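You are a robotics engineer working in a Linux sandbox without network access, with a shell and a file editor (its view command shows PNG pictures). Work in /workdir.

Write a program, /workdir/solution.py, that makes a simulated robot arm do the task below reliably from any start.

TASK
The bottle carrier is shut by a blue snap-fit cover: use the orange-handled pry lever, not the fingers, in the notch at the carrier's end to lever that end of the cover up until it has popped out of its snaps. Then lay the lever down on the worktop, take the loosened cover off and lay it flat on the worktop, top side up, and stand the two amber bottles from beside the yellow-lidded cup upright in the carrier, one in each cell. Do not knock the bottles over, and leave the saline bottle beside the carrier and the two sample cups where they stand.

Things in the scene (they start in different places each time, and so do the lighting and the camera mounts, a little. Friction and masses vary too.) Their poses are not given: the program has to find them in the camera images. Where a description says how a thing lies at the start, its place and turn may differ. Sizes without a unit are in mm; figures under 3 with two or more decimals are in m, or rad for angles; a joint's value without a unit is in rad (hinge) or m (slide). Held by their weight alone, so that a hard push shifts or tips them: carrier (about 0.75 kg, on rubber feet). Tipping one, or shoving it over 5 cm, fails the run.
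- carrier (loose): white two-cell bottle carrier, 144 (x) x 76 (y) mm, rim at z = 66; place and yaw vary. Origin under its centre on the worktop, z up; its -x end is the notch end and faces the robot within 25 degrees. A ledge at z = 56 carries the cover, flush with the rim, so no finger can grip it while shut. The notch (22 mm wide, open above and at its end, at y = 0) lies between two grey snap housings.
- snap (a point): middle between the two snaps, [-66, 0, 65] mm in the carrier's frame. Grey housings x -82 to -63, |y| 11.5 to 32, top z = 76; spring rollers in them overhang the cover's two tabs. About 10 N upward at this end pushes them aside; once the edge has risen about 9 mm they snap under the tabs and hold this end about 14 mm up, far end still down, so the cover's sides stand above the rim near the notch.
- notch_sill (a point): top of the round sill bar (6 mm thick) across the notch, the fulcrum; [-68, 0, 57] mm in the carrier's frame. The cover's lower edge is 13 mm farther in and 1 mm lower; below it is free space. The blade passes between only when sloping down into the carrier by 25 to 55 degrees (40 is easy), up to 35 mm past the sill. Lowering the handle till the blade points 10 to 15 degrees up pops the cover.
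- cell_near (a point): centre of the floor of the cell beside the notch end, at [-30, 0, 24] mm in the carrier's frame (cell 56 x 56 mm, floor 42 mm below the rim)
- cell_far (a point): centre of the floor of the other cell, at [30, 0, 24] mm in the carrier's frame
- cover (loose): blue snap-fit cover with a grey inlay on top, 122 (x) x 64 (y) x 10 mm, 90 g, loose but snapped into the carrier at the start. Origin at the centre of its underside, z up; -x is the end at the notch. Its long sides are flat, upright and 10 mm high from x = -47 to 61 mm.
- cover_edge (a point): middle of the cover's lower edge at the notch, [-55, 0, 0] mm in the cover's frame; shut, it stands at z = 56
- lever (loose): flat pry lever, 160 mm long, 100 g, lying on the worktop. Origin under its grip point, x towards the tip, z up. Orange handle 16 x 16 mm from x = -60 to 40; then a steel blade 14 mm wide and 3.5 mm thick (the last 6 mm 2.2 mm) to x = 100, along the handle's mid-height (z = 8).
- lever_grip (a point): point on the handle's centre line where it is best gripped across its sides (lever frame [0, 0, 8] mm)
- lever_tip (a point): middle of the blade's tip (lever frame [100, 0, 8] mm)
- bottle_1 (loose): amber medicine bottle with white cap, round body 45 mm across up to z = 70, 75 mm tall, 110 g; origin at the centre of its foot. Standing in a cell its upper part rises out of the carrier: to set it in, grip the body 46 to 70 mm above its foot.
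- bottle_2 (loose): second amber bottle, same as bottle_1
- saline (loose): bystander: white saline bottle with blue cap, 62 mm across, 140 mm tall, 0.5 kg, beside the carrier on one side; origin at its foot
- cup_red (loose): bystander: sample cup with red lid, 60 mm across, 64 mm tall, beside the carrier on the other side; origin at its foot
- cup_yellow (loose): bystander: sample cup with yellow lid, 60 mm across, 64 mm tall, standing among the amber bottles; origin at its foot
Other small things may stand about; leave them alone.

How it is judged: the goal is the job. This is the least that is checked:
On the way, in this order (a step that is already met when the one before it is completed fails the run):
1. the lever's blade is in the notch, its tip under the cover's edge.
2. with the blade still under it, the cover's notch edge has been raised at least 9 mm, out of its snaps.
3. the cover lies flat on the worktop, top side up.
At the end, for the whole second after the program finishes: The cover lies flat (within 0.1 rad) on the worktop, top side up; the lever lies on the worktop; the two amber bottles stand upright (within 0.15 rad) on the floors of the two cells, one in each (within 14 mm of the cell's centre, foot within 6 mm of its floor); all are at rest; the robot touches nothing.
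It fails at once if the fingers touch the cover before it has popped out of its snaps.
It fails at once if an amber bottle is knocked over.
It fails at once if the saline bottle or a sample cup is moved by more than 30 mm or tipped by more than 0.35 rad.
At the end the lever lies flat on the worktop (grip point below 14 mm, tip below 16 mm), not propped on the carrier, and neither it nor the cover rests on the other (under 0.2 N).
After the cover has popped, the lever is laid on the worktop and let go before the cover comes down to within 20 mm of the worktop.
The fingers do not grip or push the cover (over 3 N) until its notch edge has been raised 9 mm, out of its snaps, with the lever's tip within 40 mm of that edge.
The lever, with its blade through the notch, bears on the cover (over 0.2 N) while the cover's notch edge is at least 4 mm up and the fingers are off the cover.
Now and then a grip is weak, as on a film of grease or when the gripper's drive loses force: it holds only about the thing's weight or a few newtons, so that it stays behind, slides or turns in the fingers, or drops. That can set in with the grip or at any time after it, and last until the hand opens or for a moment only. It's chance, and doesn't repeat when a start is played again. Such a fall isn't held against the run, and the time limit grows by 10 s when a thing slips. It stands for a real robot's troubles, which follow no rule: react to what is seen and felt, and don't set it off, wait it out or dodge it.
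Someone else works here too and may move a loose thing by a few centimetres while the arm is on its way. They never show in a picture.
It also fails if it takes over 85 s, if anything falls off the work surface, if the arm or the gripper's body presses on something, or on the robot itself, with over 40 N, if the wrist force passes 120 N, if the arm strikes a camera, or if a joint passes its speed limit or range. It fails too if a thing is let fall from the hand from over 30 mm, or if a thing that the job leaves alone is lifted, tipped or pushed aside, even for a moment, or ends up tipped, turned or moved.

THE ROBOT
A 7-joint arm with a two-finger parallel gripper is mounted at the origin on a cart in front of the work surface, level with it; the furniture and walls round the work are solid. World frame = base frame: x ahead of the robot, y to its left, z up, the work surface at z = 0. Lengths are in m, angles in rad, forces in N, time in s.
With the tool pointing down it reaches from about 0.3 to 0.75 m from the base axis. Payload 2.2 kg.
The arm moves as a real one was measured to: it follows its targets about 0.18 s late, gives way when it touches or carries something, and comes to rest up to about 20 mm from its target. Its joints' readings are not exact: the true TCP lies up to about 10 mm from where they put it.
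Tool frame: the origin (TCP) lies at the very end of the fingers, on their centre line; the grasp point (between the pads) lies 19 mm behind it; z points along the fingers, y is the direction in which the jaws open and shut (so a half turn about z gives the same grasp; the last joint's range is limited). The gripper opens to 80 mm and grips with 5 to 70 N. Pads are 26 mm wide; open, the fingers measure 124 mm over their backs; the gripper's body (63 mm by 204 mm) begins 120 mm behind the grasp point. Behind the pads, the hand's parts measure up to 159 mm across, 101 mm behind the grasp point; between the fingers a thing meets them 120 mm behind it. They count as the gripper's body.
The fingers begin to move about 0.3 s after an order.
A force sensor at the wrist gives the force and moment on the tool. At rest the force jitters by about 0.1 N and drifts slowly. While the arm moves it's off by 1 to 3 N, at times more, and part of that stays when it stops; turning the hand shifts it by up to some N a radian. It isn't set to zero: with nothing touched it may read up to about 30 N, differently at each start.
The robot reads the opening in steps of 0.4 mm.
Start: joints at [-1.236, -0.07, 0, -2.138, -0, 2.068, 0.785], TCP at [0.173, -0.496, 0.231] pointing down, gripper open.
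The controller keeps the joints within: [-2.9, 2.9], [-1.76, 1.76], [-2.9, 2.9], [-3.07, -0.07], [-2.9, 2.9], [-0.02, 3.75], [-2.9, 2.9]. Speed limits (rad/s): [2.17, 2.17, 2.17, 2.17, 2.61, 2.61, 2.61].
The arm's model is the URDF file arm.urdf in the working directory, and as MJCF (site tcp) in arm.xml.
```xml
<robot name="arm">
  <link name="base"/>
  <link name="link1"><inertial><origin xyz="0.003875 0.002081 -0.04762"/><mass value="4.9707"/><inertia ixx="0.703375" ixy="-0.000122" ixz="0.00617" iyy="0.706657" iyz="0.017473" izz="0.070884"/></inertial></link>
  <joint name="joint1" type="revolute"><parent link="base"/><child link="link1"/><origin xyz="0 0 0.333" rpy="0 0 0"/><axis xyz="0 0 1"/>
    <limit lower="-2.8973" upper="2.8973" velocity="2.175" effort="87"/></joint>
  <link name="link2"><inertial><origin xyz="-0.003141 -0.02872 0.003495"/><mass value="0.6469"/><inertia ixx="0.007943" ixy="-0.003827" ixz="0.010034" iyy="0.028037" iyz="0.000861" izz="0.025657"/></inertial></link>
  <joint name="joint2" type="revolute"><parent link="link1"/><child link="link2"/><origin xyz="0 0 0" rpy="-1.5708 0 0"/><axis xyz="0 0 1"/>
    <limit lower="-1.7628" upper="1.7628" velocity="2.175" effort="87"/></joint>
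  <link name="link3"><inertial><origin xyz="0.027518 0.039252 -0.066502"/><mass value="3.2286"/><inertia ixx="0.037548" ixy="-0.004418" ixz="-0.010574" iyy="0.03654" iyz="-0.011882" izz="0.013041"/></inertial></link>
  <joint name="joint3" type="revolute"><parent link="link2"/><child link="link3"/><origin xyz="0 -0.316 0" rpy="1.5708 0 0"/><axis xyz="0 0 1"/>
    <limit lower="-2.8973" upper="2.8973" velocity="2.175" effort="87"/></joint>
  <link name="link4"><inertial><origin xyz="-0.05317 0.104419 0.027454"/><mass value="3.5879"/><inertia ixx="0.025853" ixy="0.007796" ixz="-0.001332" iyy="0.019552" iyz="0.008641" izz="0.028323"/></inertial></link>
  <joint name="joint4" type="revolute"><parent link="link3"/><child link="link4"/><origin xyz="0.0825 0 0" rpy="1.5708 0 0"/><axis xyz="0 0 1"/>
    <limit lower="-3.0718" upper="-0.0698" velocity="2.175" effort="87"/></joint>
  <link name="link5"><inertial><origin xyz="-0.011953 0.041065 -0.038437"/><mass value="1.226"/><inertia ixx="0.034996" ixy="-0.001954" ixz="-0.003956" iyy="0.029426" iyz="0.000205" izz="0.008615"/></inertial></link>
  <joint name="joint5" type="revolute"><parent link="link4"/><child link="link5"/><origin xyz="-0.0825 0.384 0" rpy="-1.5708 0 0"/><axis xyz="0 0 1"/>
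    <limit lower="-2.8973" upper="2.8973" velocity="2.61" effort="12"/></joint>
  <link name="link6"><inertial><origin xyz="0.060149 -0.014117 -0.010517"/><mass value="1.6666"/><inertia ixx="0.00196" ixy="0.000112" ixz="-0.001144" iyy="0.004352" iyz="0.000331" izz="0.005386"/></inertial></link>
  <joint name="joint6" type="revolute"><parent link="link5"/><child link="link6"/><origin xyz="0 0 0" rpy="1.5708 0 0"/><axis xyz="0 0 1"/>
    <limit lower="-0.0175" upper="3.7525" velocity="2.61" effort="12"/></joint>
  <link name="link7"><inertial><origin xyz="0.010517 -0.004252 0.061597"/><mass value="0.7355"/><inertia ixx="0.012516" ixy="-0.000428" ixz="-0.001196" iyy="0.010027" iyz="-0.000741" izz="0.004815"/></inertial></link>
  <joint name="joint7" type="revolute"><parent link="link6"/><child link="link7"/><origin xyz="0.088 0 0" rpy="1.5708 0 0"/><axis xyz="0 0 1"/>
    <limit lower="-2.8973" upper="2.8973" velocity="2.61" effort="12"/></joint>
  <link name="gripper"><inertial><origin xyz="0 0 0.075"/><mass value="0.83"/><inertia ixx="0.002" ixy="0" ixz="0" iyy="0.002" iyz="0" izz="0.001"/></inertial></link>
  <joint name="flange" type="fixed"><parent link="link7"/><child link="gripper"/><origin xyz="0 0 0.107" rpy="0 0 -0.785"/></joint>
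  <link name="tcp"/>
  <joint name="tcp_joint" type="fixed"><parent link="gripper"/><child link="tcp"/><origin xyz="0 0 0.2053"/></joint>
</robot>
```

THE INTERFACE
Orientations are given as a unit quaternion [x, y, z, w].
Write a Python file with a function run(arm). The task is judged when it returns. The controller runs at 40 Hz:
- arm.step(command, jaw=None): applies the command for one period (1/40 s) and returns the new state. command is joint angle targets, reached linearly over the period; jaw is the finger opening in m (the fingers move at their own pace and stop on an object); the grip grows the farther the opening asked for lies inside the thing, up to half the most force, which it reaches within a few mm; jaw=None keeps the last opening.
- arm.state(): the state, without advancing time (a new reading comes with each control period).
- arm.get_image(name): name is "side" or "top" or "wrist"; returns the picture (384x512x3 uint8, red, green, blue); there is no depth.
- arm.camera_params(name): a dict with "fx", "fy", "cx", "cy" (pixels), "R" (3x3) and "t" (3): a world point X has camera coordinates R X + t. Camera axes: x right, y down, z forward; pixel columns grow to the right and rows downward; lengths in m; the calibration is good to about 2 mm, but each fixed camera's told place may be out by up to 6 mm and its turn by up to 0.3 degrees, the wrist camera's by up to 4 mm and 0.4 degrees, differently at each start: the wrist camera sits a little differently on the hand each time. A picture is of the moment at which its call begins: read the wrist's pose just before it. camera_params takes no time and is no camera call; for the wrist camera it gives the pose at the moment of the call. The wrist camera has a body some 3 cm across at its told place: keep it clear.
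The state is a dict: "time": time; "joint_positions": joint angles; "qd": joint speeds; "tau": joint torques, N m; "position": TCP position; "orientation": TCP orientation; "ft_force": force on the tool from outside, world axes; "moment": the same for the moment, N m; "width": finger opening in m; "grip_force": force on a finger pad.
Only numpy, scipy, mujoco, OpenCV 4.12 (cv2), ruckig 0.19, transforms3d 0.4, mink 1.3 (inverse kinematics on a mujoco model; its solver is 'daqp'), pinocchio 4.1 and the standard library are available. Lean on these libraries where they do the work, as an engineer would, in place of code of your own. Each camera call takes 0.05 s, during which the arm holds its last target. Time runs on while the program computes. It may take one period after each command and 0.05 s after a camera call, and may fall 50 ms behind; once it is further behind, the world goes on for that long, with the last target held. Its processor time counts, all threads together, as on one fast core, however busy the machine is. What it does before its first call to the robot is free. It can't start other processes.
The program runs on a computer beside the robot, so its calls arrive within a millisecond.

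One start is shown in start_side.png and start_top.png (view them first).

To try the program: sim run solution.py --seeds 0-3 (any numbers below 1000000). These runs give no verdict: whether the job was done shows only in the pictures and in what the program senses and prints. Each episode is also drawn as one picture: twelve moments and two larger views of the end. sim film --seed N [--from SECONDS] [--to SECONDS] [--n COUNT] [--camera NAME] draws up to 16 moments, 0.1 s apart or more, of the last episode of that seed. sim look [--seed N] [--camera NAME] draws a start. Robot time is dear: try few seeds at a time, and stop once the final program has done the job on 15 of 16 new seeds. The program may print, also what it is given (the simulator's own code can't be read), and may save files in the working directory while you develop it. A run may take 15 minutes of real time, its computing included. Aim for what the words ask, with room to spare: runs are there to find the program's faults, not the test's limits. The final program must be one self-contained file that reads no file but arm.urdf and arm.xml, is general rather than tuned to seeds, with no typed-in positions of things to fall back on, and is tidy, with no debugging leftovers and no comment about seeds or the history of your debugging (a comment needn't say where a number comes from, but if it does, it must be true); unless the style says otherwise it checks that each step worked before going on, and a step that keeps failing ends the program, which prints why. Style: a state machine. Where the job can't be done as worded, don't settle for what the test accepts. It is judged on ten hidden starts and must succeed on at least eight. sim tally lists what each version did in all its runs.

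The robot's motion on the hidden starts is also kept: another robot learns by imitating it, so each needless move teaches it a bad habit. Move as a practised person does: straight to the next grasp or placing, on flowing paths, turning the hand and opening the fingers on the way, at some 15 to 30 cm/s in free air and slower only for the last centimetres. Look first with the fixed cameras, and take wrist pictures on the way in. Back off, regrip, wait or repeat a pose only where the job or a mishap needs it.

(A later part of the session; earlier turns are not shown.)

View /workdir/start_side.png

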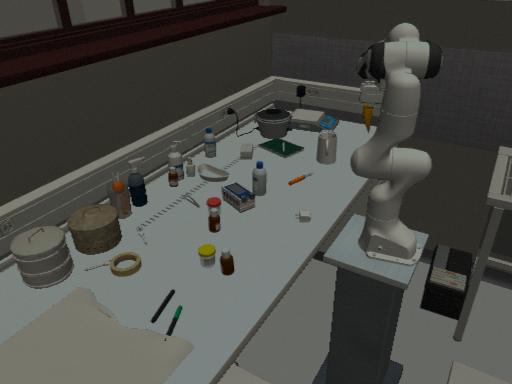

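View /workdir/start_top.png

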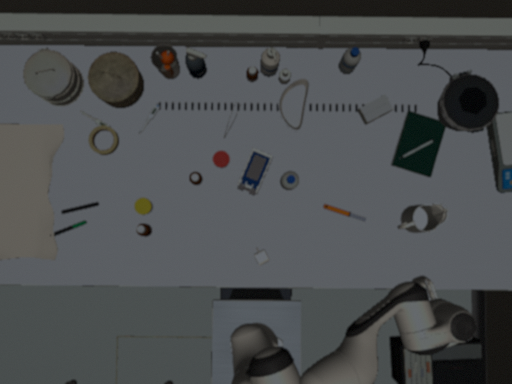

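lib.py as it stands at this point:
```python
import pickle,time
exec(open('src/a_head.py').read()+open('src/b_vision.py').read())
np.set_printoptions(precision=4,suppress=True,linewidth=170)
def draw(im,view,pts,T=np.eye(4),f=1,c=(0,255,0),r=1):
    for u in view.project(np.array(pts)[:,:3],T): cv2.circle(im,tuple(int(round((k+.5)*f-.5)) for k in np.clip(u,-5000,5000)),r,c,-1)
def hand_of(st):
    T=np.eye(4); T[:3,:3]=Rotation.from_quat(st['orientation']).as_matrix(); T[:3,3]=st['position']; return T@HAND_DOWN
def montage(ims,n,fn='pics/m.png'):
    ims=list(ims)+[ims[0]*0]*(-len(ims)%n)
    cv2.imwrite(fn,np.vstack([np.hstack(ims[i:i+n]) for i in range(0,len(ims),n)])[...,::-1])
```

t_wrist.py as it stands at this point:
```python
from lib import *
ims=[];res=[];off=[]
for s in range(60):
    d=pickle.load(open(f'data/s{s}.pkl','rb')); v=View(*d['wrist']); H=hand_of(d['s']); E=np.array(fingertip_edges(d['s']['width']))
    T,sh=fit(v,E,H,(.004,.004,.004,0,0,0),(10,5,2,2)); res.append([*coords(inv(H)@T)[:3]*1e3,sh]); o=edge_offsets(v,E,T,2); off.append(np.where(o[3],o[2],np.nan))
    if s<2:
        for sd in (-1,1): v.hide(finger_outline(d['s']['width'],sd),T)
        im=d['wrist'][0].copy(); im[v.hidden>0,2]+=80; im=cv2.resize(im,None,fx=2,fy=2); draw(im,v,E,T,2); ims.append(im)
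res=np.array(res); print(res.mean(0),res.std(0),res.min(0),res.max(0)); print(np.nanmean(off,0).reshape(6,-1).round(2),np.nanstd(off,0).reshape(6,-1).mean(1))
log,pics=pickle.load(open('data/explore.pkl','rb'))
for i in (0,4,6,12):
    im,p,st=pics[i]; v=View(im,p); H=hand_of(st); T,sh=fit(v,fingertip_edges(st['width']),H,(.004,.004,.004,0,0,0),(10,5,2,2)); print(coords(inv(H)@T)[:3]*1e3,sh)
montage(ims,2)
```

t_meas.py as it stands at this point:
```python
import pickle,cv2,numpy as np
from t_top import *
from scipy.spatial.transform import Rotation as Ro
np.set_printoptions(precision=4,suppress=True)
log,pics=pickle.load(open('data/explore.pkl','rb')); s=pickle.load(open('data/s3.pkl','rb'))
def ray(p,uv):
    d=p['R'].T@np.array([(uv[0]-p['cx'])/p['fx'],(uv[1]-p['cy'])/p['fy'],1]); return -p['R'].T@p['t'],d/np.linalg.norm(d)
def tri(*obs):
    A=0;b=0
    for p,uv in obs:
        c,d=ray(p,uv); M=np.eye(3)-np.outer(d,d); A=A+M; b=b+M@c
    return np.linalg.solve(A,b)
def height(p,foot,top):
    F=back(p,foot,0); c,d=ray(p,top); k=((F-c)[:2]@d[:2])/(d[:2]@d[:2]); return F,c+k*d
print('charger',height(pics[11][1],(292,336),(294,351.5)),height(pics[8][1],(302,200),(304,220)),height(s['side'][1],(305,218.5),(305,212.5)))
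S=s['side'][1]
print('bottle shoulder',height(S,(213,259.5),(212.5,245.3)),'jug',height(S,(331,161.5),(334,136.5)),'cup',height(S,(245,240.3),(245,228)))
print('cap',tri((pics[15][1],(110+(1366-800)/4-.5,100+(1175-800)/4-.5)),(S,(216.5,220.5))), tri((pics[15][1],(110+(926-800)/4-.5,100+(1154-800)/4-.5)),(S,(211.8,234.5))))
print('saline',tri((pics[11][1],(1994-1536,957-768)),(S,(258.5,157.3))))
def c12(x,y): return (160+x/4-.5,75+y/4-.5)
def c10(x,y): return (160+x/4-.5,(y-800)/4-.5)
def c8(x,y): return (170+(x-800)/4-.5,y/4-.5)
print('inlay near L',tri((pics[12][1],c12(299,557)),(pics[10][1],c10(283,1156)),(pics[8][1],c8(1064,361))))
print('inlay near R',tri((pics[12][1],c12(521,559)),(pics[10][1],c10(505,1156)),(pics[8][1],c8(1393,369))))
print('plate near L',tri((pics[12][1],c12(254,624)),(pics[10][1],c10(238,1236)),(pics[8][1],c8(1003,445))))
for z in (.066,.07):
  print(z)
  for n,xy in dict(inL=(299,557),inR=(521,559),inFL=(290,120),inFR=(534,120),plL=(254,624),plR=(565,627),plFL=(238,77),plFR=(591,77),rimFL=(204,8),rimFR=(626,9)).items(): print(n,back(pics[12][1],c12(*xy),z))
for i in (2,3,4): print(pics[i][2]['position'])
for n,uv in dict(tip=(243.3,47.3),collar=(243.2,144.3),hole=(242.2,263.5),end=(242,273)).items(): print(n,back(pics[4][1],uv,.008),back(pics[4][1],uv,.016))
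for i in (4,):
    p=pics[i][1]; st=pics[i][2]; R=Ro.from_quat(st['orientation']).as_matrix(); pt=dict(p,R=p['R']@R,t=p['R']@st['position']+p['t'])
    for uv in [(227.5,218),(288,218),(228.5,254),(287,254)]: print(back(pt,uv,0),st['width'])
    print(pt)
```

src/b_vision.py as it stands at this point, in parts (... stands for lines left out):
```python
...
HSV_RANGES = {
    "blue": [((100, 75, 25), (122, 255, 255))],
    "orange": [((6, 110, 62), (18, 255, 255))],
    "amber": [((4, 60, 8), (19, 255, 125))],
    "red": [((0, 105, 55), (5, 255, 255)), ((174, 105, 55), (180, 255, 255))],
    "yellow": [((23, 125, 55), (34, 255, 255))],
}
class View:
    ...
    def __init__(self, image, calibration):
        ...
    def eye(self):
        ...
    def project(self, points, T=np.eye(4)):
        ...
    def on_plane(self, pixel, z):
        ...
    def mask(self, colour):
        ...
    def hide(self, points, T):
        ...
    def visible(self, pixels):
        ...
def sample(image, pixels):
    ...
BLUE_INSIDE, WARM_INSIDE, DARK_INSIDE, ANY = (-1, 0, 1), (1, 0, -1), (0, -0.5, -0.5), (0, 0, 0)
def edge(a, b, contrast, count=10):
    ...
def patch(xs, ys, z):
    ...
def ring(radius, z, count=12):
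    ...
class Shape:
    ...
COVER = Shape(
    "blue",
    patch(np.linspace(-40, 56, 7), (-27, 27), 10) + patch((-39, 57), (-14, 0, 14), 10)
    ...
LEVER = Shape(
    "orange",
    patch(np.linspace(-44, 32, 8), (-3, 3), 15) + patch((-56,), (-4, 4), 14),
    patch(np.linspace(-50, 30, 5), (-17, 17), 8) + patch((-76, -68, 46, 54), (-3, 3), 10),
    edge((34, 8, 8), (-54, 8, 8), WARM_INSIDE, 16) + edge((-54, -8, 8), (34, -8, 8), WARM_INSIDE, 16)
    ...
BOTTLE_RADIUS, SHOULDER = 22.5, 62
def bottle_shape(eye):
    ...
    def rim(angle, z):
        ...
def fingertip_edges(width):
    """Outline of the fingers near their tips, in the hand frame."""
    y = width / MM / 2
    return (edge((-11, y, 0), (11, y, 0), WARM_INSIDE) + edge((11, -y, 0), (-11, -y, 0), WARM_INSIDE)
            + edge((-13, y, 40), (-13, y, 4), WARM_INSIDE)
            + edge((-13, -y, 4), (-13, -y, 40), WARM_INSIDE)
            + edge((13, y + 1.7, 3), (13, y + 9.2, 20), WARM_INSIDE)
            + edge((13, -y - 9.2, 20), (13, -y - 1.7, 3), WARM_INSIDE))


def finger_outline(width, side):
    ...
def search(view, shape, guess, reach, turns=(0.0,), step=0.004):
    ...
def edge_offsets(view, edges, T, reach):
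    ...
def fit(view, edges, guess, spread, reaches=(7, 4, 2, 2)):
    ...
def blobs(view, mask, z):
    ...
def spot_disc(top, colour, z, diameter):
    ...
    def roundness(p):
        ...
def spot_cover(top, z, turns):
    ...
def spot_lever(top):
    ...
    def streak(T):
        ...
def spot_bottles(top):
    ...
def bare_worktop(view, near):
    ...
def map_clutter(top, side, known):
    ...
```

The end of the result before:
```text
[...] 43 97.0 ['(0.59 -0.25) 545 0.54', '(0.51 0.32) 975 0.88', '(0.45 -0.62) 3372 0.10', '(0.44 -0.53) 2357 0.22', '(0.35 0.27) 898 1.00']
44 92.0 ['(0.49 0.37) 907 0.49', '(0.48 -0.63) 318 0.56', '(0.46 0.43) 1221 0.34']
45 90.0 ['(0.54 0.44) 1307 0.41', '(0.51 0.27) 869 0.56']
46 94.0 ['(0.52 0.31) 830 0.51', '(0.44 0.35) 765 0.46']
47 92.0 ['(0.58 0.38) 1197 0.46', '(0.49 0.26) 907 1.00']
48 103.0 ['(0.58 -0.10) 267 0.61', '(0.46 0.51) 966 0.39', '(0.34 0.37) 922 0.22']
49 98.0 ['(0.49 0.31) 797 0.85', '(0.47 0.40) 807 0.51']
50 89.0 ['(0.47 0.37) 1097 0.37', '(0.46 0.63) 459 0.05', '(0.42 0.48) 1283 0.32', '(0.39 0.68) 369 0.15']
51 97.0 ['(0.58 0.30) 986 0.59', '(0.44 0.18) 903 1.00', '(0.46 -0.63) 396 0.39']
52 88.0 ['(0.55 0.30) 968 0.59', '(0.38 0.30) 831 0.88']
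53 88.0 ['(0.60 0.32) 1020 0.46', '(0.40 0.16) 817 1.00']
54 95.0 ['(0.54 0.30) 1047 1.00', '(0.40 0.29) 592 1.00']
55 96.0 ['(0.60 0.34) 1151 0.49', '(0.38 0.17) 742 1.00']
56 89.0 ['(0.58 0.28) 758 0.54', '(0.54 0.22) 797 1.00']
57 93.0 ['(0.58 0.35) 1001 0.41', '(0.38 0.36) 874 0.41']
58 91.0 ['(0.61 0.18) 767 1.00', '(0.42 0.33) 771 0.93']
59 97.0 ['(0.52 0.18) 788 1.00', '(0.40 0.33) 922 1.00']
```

```bash
cd /workdir; sed -i 's/y + 1.7, 3), (13, y + 9.2, 20)/y + 1.5, 3), (13, y + 9.8, 20)/; s/-y - 9.2, 20), (13, -y - 1.7, 3)/-y - 9.8, 20), (13, -y - 1.5, 3)/' src/b_vision.py
cat > t_w2.py <<'E'
from lib import *
log,pics=pickle.load(open('data/explore.pkl','rb'))
s=pickle.load(open('data/s3.pkl','rb')); v=View(*s['wrist']); H=hand_of(s['s']); T,sh=fit(v,fingertip_edges(s['s']['width']),H,(.004,.004,.004,0,0,0),(10,5,2,2)); C=inv(H)@T; print(coords(C),sh)
def wv(i):
    im,p,st=pics[i]; v=View(im,p); H=hand_of(st); v.extrinsic=v.extrinsic@H@C@inv(H)
    for sd in (-1,1): v.hide(finger_outline(st['width'],sd),H)
    return v
ims=[]
def show(i,v,E,T):
    c=v.project(np.array(E)[:,:3],T).mean(0); im=np.clip(cv2.resize(pics[i][0],None,fx=4,fy=4,interpolation=cv2.INTER_CUBIC)*1.5,0,255).astype('u1'); draw(im,v,E,T,4)
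    ims.append(cv2.getRectSubPix(im,(500,500),tuple(c*4)))
for i in range(0,6):
    v=wv(i); t0=time.time(); T,sc=search(v,LEVER,frame(.511,-.295,0,1.45),.056,(-.2,0,.2)); t1=time.time();T,sh=fit(v,LEVER.edges,T,(.02,.02,.01,.3,0,0)); print('lever',i,round(sc,2),coords(T),round(sh,2),round(t1-t0,3),round(time.time()-t1,3))
    if i in(3,4): o=edge_offsets(v,np.array(LEVER.edges),T,2); print([o[2][a:b].mean().round(2) for a,b in [(0,16),(16,32),(32,38),(38,44),(44,54),(54,64),(64,70)]])
for i in range(6,15):
    v=wv(i); T,sc=search(v,COVER,frame(.56,.03,.056,0),.056,(-.2,0,.2)); T,sh=fit(v,COVER.edges,T,(.02,.02,.01,.3,0,0)); print('cover',i,round(sc,2),coords(T),round(sh,2),end=' ')
    o=edge_offsets(v,np.array(COVER.edges),T,2); print([float(o[2][a:b][o[3][a:b]].mean().round(2)) if o[3][a:b].any() else None for a,b in [(0,20),(20,40),(40,54),(54,68),(68,80),(80,92)]])
    if i in (8,12): show(i,v,COVER.edges,T)
for i in range(13,18):
  for g in ((.5,.3),(.46,.38)):
    v=wv(i); T=frame(*g); S=bottle_shape(v.eye-T[:3,3]); T,sc=search(v,S,T,.04); S=bottle_shape(v.eye-T[:3,3]); T,sh=fit(v,S.edges,T,(.02,.02,.006,0,0,0)); print('bottle',i,round(sc,2),coords(T),round(sh,2))
    if i<17: show(i,v,S.edges,T)
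montage(ims,4)
E
python t_w2.py
```

View /workdir/pics/m.png

```text
[ 0.0012  0.0006  0.0034 -0.      0.     -0.    ] 1.0
lever 0 1.0 [ 0.5082 -0.3015 -0.0107  1.4187 -0.      0.    ] 0.96 0.005 0.002
lever 1 0.97 [ 0.4986 -0.2831 -0.0047  1.4081 -0.      0.    ] 1.0 0.004 0.002
lever 2 0.99 [ 0.4988 -0.282  -0.0049  1.4143 -0.      0.    ] 0.94 0.004 0.002
lever 3 1.0 [ 0.4998 -0.2798 -0.0042  1.4107 -0.      0.    ] 1.0 0.004 0.002
[np.float64(-0.36), np.float64(-0.57), np.float64(-0.21), np.float64(-0.74), np.float64(0.47), np.float64(0.55), np.float64(0.17)]
lever 4 0.94 [ 0.4999 -0.2793 -0.0042  1.4083 -0.      0.    ] 0.9 0.004 0.002
[np.float64(-0.68), np.float64(-0.19), np.float64(-0.08), np.float64(-0.28), np.float64(0.35), np.float64(0.49), np.float64(0.12)]
lever 5 0.88 [ 0.4979 -0.2845 -0.0049  1.4021 -0.      0.    ] 0.94 0.004 0.002
cover 6 0.7 [ 0.5598  0.0261  0.0554  0.0653 -0.      0.    ] 0.74 [-0.24, -0.24, -0.0, None, -0.64, -0.37]
cover 7 0.43 [ 0.5589  0.0239  0.0531  0.0636 -0.      0.    ] 0.39 [-0.58, -0.3, -0.01, None, -0.3, -0.21]
cover 8 0.55 [ 0.5581  0.0235  0.0543  0.0584 -0.      0.    ] 0.52 [-0.38, -0.19, -0.01, None, -0.72, -0.25]
cover 9 0.55 [ 0.558   0.0234  0.0543  0.0573 -0.      0.    ] 0.53 [-0.45, -0.14, 0.12, None, -0.66, -0.32]
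cover 10 0.69 [ 0.5597  0.0327  0.0542  0.071  -0.      0.    ] 0.72 [-0.24, -0.18, 0.01, None, -0.27, -0.24]
cover 11 0.97 [ 0.5607  0.0264  0.0558  0.0643 -0.      0.    ] 1.0 [-0.15, -0.16, -0.0, 0.0, -0.65, -0.61]
cover 12 0.99 [ 0.5601  0.0284  0.0552  0.0671 -0.      0.    ] 1.0 [-0.13, -0.16, -0.03, 0.0, -0.69, -0.53]
cover 13 0.91 [ 0.5621  0.0292  0.0577  0.0635 -0.      0.    ] 1.0 [-0.18, -0.57, 0.09, 0.09, -0.03, -0.04]
cover 14 0.58 [ 0.5645  0.0291  0.0603  0.0583 -0.      0.    ] 0.58 [-0.21, -0.76, 0.0, None, -0.23, 0.11]
bottle 13 0.99 [ 0.5     0.3081 -0.0034  0.     -0.      0.    ] 0.66
bottle 13 0.45 [ 0.4708  0.3737 -0.0007  0.     -0.      0.    ] 0.24
bottle 14 0.97 [ 0.503   0.3067  0.0005  0.     -0.      0.    ] 0.61
bottle 14 0.97 [ 0.4656  0.3843 -0.0005  0.     -0.      0.    ] 0.68
bottle 15 0.96 [ 0.5017  0.3086 -0.0006  0.     -0.      0.    ] 0.59
bottle 15 1.0 [ 0.4638  0.3858 -0.0002  0.     -0.      0.    ] 0.61
bottle 16 0.99 [ 0.5037  0.309  -0.001   0.     -0.      0.    ] 0.73
bottle 16 0.94 [ 0.4641  0.3865  0.0015  0.     -0.      0.    ] 0.63
bottle 17 0.95 [ 0.5038  0.309  -0.0008  0.     -0.      0.    ] 0.73
bottle 17 0.95 [ 0.4642  0.3865  0.0008  0.     -0.      0.    ] 0.71
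```

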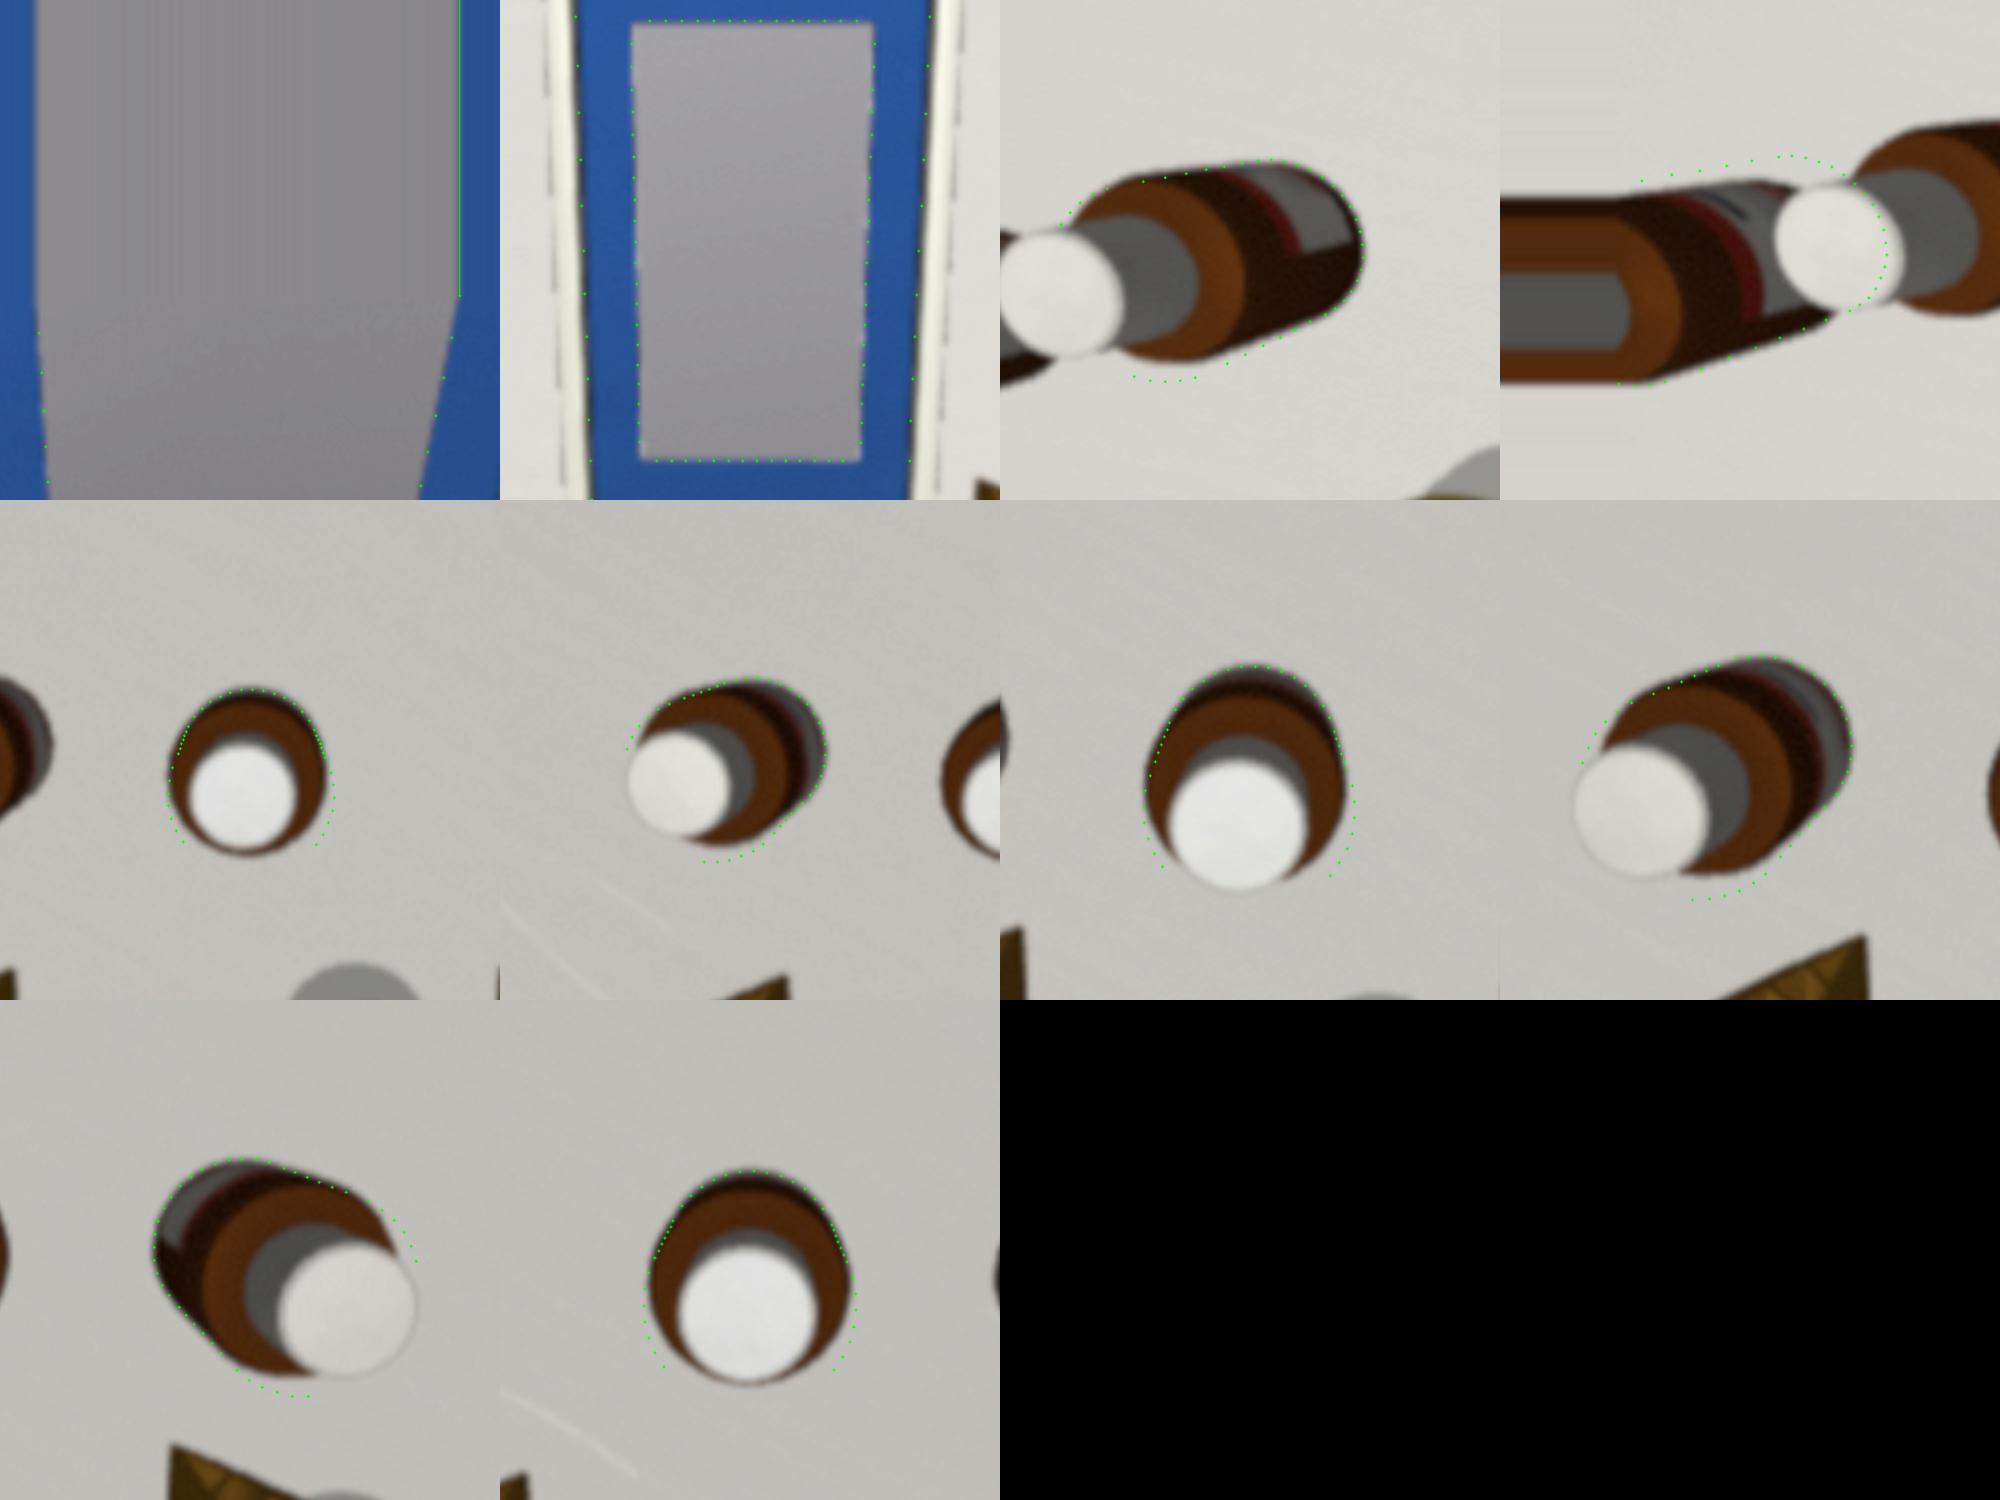

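```bash
cd /workdir; cat > t_w3.py <<'E'
exec(open('t_w2.py').read().split('ims=[]')[0])
for BOTTLE_RADIUS in (22,22.5,23):
 for SHOULDER in (48,51,53,55,57,60):
  r=[]
  for i,g in [(13,(.5,.308))]+[(i,g) for i in range(14,18) for g in ((.503,.308),(.464,.385))]:
    v=wv(i); T=frame(*g); S=bottle_shape(v.eye-T[:3,3]); T,sh=fit(v,S.edges,T,(.02,.02,.02,0,0,0)); o=edge_offsets(v,np.array(S.edges),T,3); r.append([sh,np.sqrt(np.mean(np.minimum(o[2]**2,2))),T[2,3]*1e3])
  print(BOTTLE_RADIUS,SHOULDER,np.mean(r,0),np.array(r)[:,2].round(0))
E
python t_w3.py
```

```text
[ 0.0012  0.0006  0.0034 -0.      0.     -0.    ] 1.0
22 48 [  0.7263   0.7947 -14.2232] [ -9. -18. -13. -14. -13. -15. -17. -15. -16.]
22 51 [  0.7263   0.7947 -14.2232] [ -9. -18. -13. -14. -13. -15. -17. -15. -16.]
22 53 [  0.7263   0.7947 -14.2232] [ -9. -18. -13. -14. -13. -15. -17. -15. -16.]
22 55 [  0.7263   0.7947 -14.2232] [ -9. -18. -13. -14. -13. -15. -17. -15. -16.]
22 57 [  0.7263   0.7947 -14.2232] [ -9. -18. -13. -14. -13. -15. -17. -15. -16.]
22 60 [  0.7263   0.7947 -14.2232] [ -9. -18. -13. -14. -13. -15. -17. -15. -16.]
22.5 48 [  0.7263   0.7947 -14.2232] [ -9. -18. -13. -14. -13. -15. -17. -15. -16.]
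22.5 51 [  0.7263   0.7947 -14.2232] [ -9. -18. -13. -14. -13. -15. -17. -15. -16.]
22.5 53 [  0.7263   0.7947 -14.2232] [ -9. -18. -13. -14. -13. -15. -17. -15. -16.]
22.5 55 [  0.7263   0.7947 -14.2232] [ -9. -18. -13. -14. -13. -15. -17. -15. -16.]
22.5 57 [  0.7263   0.7947 -14.2232] [ -9. -18. -13. -14. -13. -15. -17. -15. -16.]
22.5 60 [  0.7263   0.7947 -14.2232] [ -9. -18. -13. -14. -13. -15. -17. -15. -16.]
23 48 [  0.7263   0.7947 -14.2232] [ -9. -18. -13. -14. -13. -15. -17. -15. -16.]
23 51 [  0.7263   0.7947 -14.2232] [ -9. -18. -13. -14. -13. -15. -17. -15. -16.]
23 53 [  0.7263   0.7947 -14.2232] [ -9. -18. -13. -14. -13. -15. -17. -15. -16.]
23 55 [  0.7263   0.7947 -14.2232] [ -9. -18. -13. -14. -13. -15. -17. -15. -16.]
23 57 [  0.7263   0.7947 -14.2232] [ -9. -18. -13. -14. -13. -15. -17. -15. -16.]
23 60 [  0.7263   0.7947 -14.2232] [ -9. -18. -13. -14. -13. -15. -17. -15. -16.]
```

```bash
cd /workdir; sed -i 's/^  r=\[\]/  r=[]; import lib; lib.BOTTLE_RADIUS=BOTTLE_RADIUS; lib.SHOULDER=SHOULDER/' t_w3.py; python t_w3.py
```

```text
[ 0.0012  0.0006  0.0034 -0.      0.     -0.    ] 1.0
22 48 [0.9024 0.5721 3.862 ] [0. 2. 5. 6. 5. 6. 3. 6. 3.]
22 51 [0.8835 0.6211 1.0391] [-1. -1.  3.  2.  3.  2. -0.  2. -1.]
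22 53 [ 0.8428  0.6674 -0.1538] [ 4. -3.  1.  0.  1.  0. -2.  0. -3.]
22 55 [ 0.8049  0.7057 -1.676 ] [ 7. -6. -0. -2. -1. -1. -5. -2. -5.]
22 57 [ 0.7805  0.7413 -3.8721] [ 3. -8. -2. -4. -2. -4. -7. -4. -7.]
22 60 [ 0.748   0.7835 -7.3065] [ -1. -11.  -5.  -7.  -6.  -7. -10.  -8. -10.]
22.5 48 [ 0.9106  0.56   -1.6899] [-5. -4. -1.  0. -1.  0. -2.  0. -3.]
22.5 51 [ 0.9051  0.5984 -4.3562] [-6. -7. -3. -3. -2. -3. -6. -3. -6.]
22.5 53 [ 0.8672  0.6462 -5.7805] [ -3. -10.  -5.  -5.  -4.  -5.  -7.  -5.  -8.]
22.5 55 [ 0.8157  0.6831 -6.9038] [  2. -12.  -6.  -7.  -6.  -7. -10.  -7. -10.]
22.5 57 [ 0.794   0.7205 -9.0088] [ -1. -14.  -8.  -9.  -8.  -9. -11.  -9. -12.]
22.5 60 [  0.7696   0.767  -12.2897] [ -6. -16. -11. -13. -11. -12. -15. -13. -15.]
23 48 [ 0.9106  0.5508 -7.2423] [-10. -10.  -7.  -5.  -6.  -5.  -8.  -5.  -8.]
23 51 [ 0.9106  0.5858 -9.8535] [-11. -14.  -9.  -8.  -8.  -8. -11.  -8. -11.]
23 53 [  0.8726   0.6257 -11.3833] [-11. -16. -10. -10.  -9. -10. -13. -10. -13.]
23 55 [  0.832    0.6655 -12.1713] [ -3. -17. -12. -12. -11. -12. -15. -12. -15.]
23 57 [  0.8103   0.7015 -14.1265] [ -6. -19. -13. -14. -13. -14. -17. -14. -17.]
23 60 [  0.7859   0.7538 -17.1448] [-11. -21. -16. -18. -16. -17. -19. -18. -19.]
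```

```bash
cd /workdir; cat > t_w3.py <<'E'
exec(open('t_w2.py').read().split('ims=[]')[0])
import lib; lib.SHOULDER=48
ims=[]
for i,g in [(13,(.5,.308)),(15,(.464,.385)),(16,(.503,.308)),(16,(.464,.385))]:
    v=wv(i); T=frame(*g); S=bottle_shape(v.eye-T[:3,3]); T,sh=fit(v,S.edges,T,(.02,.02,.02,0,0,0)); print(coords(T))
    c=v.project([(0,0,.045)],T)[0]; im=np.clip(cv2.resize(pics[i][0],None,fx=7,fy=7,interpolation=cv2.INTER_CUBIC)*1.8,0,255).astype('u1'); draw(im,v,S.edges,T,7)
    draw(im,v,ring(22.5,56,40),T,7,(255,255,0)); draw(im,v,ring(13,92,40),T,7,(255,0,0)); draw(im,v,ring(13,70,40),T,7,(0,0,255))
    ims.append(cv2.getRectSubPix(im,(800,700),tuple(c*7)))
montage(ims,2)
E
python t_w3.py
```

View /workdir/pics/m.png

```text
[ 0.0012  0.0006  0.0034 -0.      0.     -0.    ] 1.0
[ 0.4998  0.3088 -0.0051  0.     -0.      0.    ]
[ 0.4642  0.3868 -0.0005  0.     -0.      0.    ]
[ 0.5041  0.3095  0.0005  0.     -0.      0.    ]
[ 0.4639  0.3867 -0.0024  0.     -0.      0.    ]
```

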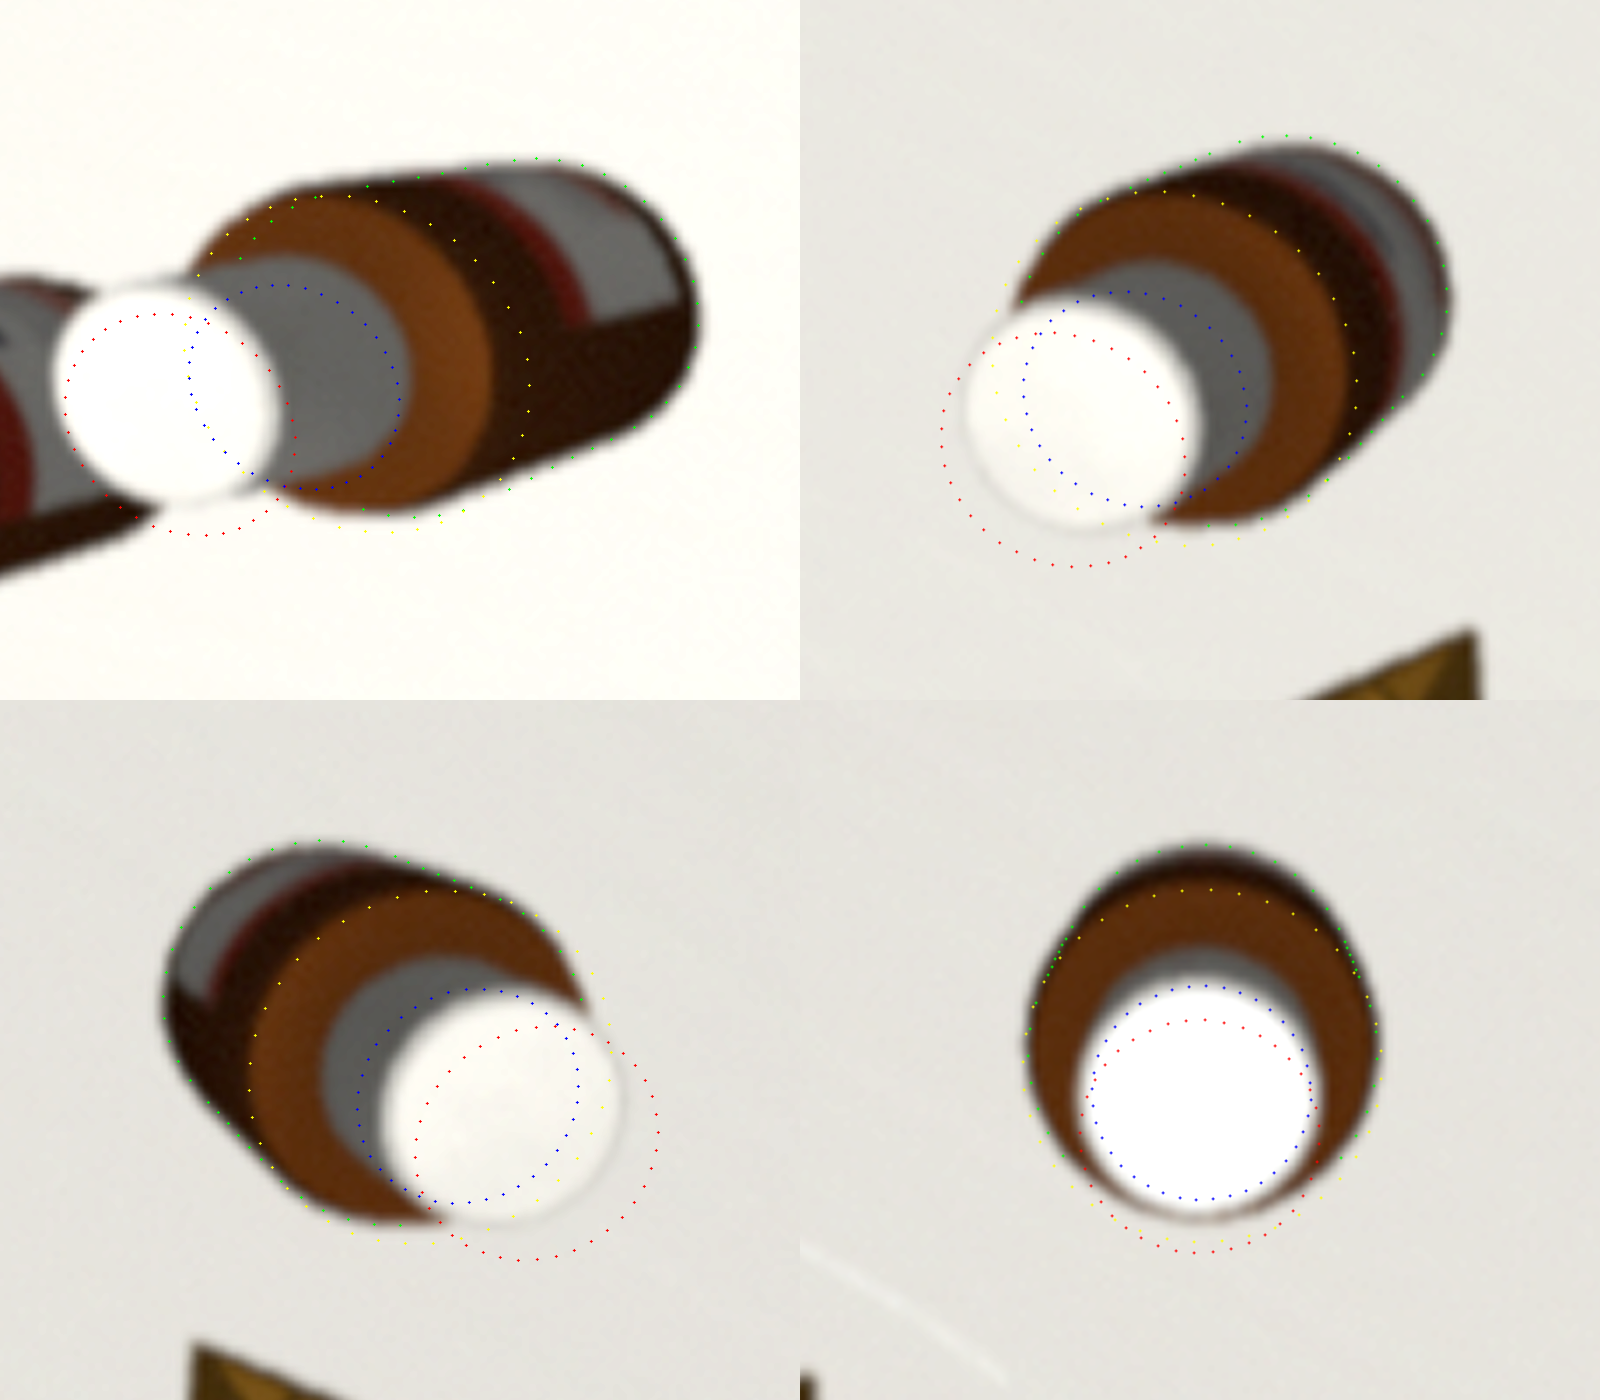

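```bash
cd /workdir; cat > t_w3.py <<'E'
exec(open('t_w2.py').read().split('ims=[]')[0])
import lib
for i in range(6,15):
    v=wv(i); T,sc=search(v,COVER,frame(.56,.03,.056,0),.056,(-.2,0,.2)); T,sh=fit(v,COVER.edges,T,(.02,.02,.01,.3,0.2,0.2)); print('cover',i,round(sc,2),coords(T),round(sh,2))
for S_ in (52,55,58,61,64):
  lib.SHOULDER=S_; r=[]
  for i,g in [(13,(.5,.308))]+[(i,g) for i in range(14,18) for g in ((.503,.308),(.464,.385))]:
    v=wv(i); T=frame(*g); S=bottle_shape(v.eye-T[:3,3]); T,sh=fit(v,S.edges,T,(.02,.02,.02,0,.1,.1)); o=edge_offsets(v,np.array(S.edges),T,3); r.append([*coords(T),sh,np.sqrt(np.mean(np.minimum(o[2]**2,2)))])
  print(S_,np.mean(r,0)); 
  if S_==58: print(np.array(r))
E
python t_w3.py
```

```text
[ 0.0012  0.0006  0.0034 -0.      0.     -0.    ] 1.0
cover 6 0.7 [ 0.5604  0.0262  0.0554  0.0674 -0.0535  0.0222] 0.73
cover 7 0.43 [ 0.5593  0.0239  0.0542  0.0685 -0.0503 -0.0165] 0.39
cover 8 0.55 [ 0.5577  0.0234  0.0544  0.0678 -0.0345 -0.0288] 0.54
cover 9 0.55 [ 0.5578  0.0234  0.0545  0.0673 -0.0342 -0.029 ] 0.53
cover 10 0.69 [ 0.5604  0.0327  0.0543  0.0724 -0.0393 -0.0002] 0.7
cover 11 0.97 [ 0.5605  0.0262  0.055   0.0633  0.0207 -0.0096] 1.0
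cover 12 0.99 [ 0.56    0.0282  0.0549  0.0674  0.0152 -0.0234] 1.0
cover 13 0.91 [ 0.5622  0.0289  0.0575  0.0678 -0.0106 -0.0162] 1.0
cover 14 0.58 [ 0.5642  0.0238  0.0554  0.0627 -0.0086 -0.0266] 0.59
52 [ 0.4849  0.3426 -0.004  -0.      0.0332 -0.0391  0.9973  0.209 ]
55 [ 0.4846  0.3426 -0.0066 -0.      0.0392 -0.0379  0.9946  0.21  ]
58 [ 0.4842  0.3425 -0.0092 -0.      0.0447 -0.037   0.9973  0.2233]
[[ 0.4978  0.3107 -0.0107  0.      0.0489 -0.0049  1.      0.1973]
 [ 0.5023  0.306  -0.0093  0.      0.0488 -0.0526  0.9756  0.3558]
 [ 0.4631  0.385  -0.0119 -0.      0.0522 -0.0148  1.      0.1552]
 [ 0.5009  0.3078 -0.0079  0.      0.0476 -0.0536  1.      0.3107]
 [ 0.4611  0.3868 -0.0102  0.      0.0609 -0.0068  1.      0.2127]
 [ 0.5033  0.307  -0.0078  0.      0.0197 -0.0702  1.      0.1483]
 [ 0.4632  0.3863 -0.0083  0.      0.0517 -0.0289  1.      0.2865]
 [ 0.5032  0.3069 -0.0077  0.      0.0219 -0.0713  1.      0.1382]
 [ 0.4632  0.3861 -0.0087  0.      0.0509 -0.0301  1.      0.2048]]
61 [ 0.4839  0.3425 -0.0118  0.      0.0498 -0.0358  0.9973  0.247 ]
64 [ 0.4836  0.3424 -0.0145 -0.      0.0543 -0.0348  0.9892  0.278 ]
```

```bash
cd /workdir; cat > t_w3.py <<'E'
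exec(open('t_w2.py').read().split('ims=[]')[0])
im=pics[6][0].astype(float).mean(2)
for u in list(range(4,130,12))+list(range(390,512,12)):
    v0=int(298+u*36/512); g=-np.diff(im[v0-10:v0+10,u-1:u+2].mean(1)); k=np.argmax(g[1:-1])+1
    if u==4: P=[]
    P.append((u,v0-10+k+.5+.5*(g[k-1]-g[k+1])/(g[k-1]-2*g[k]+g[k+1])))
P=np.array(P); c=np.polyfit(P[:,0],P[:,1],1); print(np.c_[P,P[:,1]-np.polyval(c,P[:,0])])
E
python t_w3.py
```

```text
[ 0.0012  0.0006  0.0034 -0.      0.     -0.    ] 1.0
[[  4.     297.3103  -1.3485]
 [ 16.     297.7705  -1.7162]
 [ 28.     298.2647  -2.0497]
 [ 40.     299.6602  -1.482 ]
 [ 52.     299.8036  -2.1664]
 [ 64.     300.6989  -2.0989]
 [ 76.     307.8235   4.1979]
 [ 88.     308.5417   4.0883]
 [100.     309.2558   3.9746]
 [112.     310.       3.891 ]
 [124.     304.5185  -2.4182]
 [390.     316.0667  -9.2193]
 [402.     325.1019  -1.0119]
 [414.     328.4609   1.5193]
 [426.     329.3676   1.5983]
 [438.     330.2467   1.6495]
 [450.     331.0992   1.6742]
 [462.     332.1439   1.8912]
 [474.     330.7372  -0.3433]
 [486.     331.5703  -0.338 ]
 [498.     332.4868  -0.2493]
 [510.     333.5212  -0.0426]]
```

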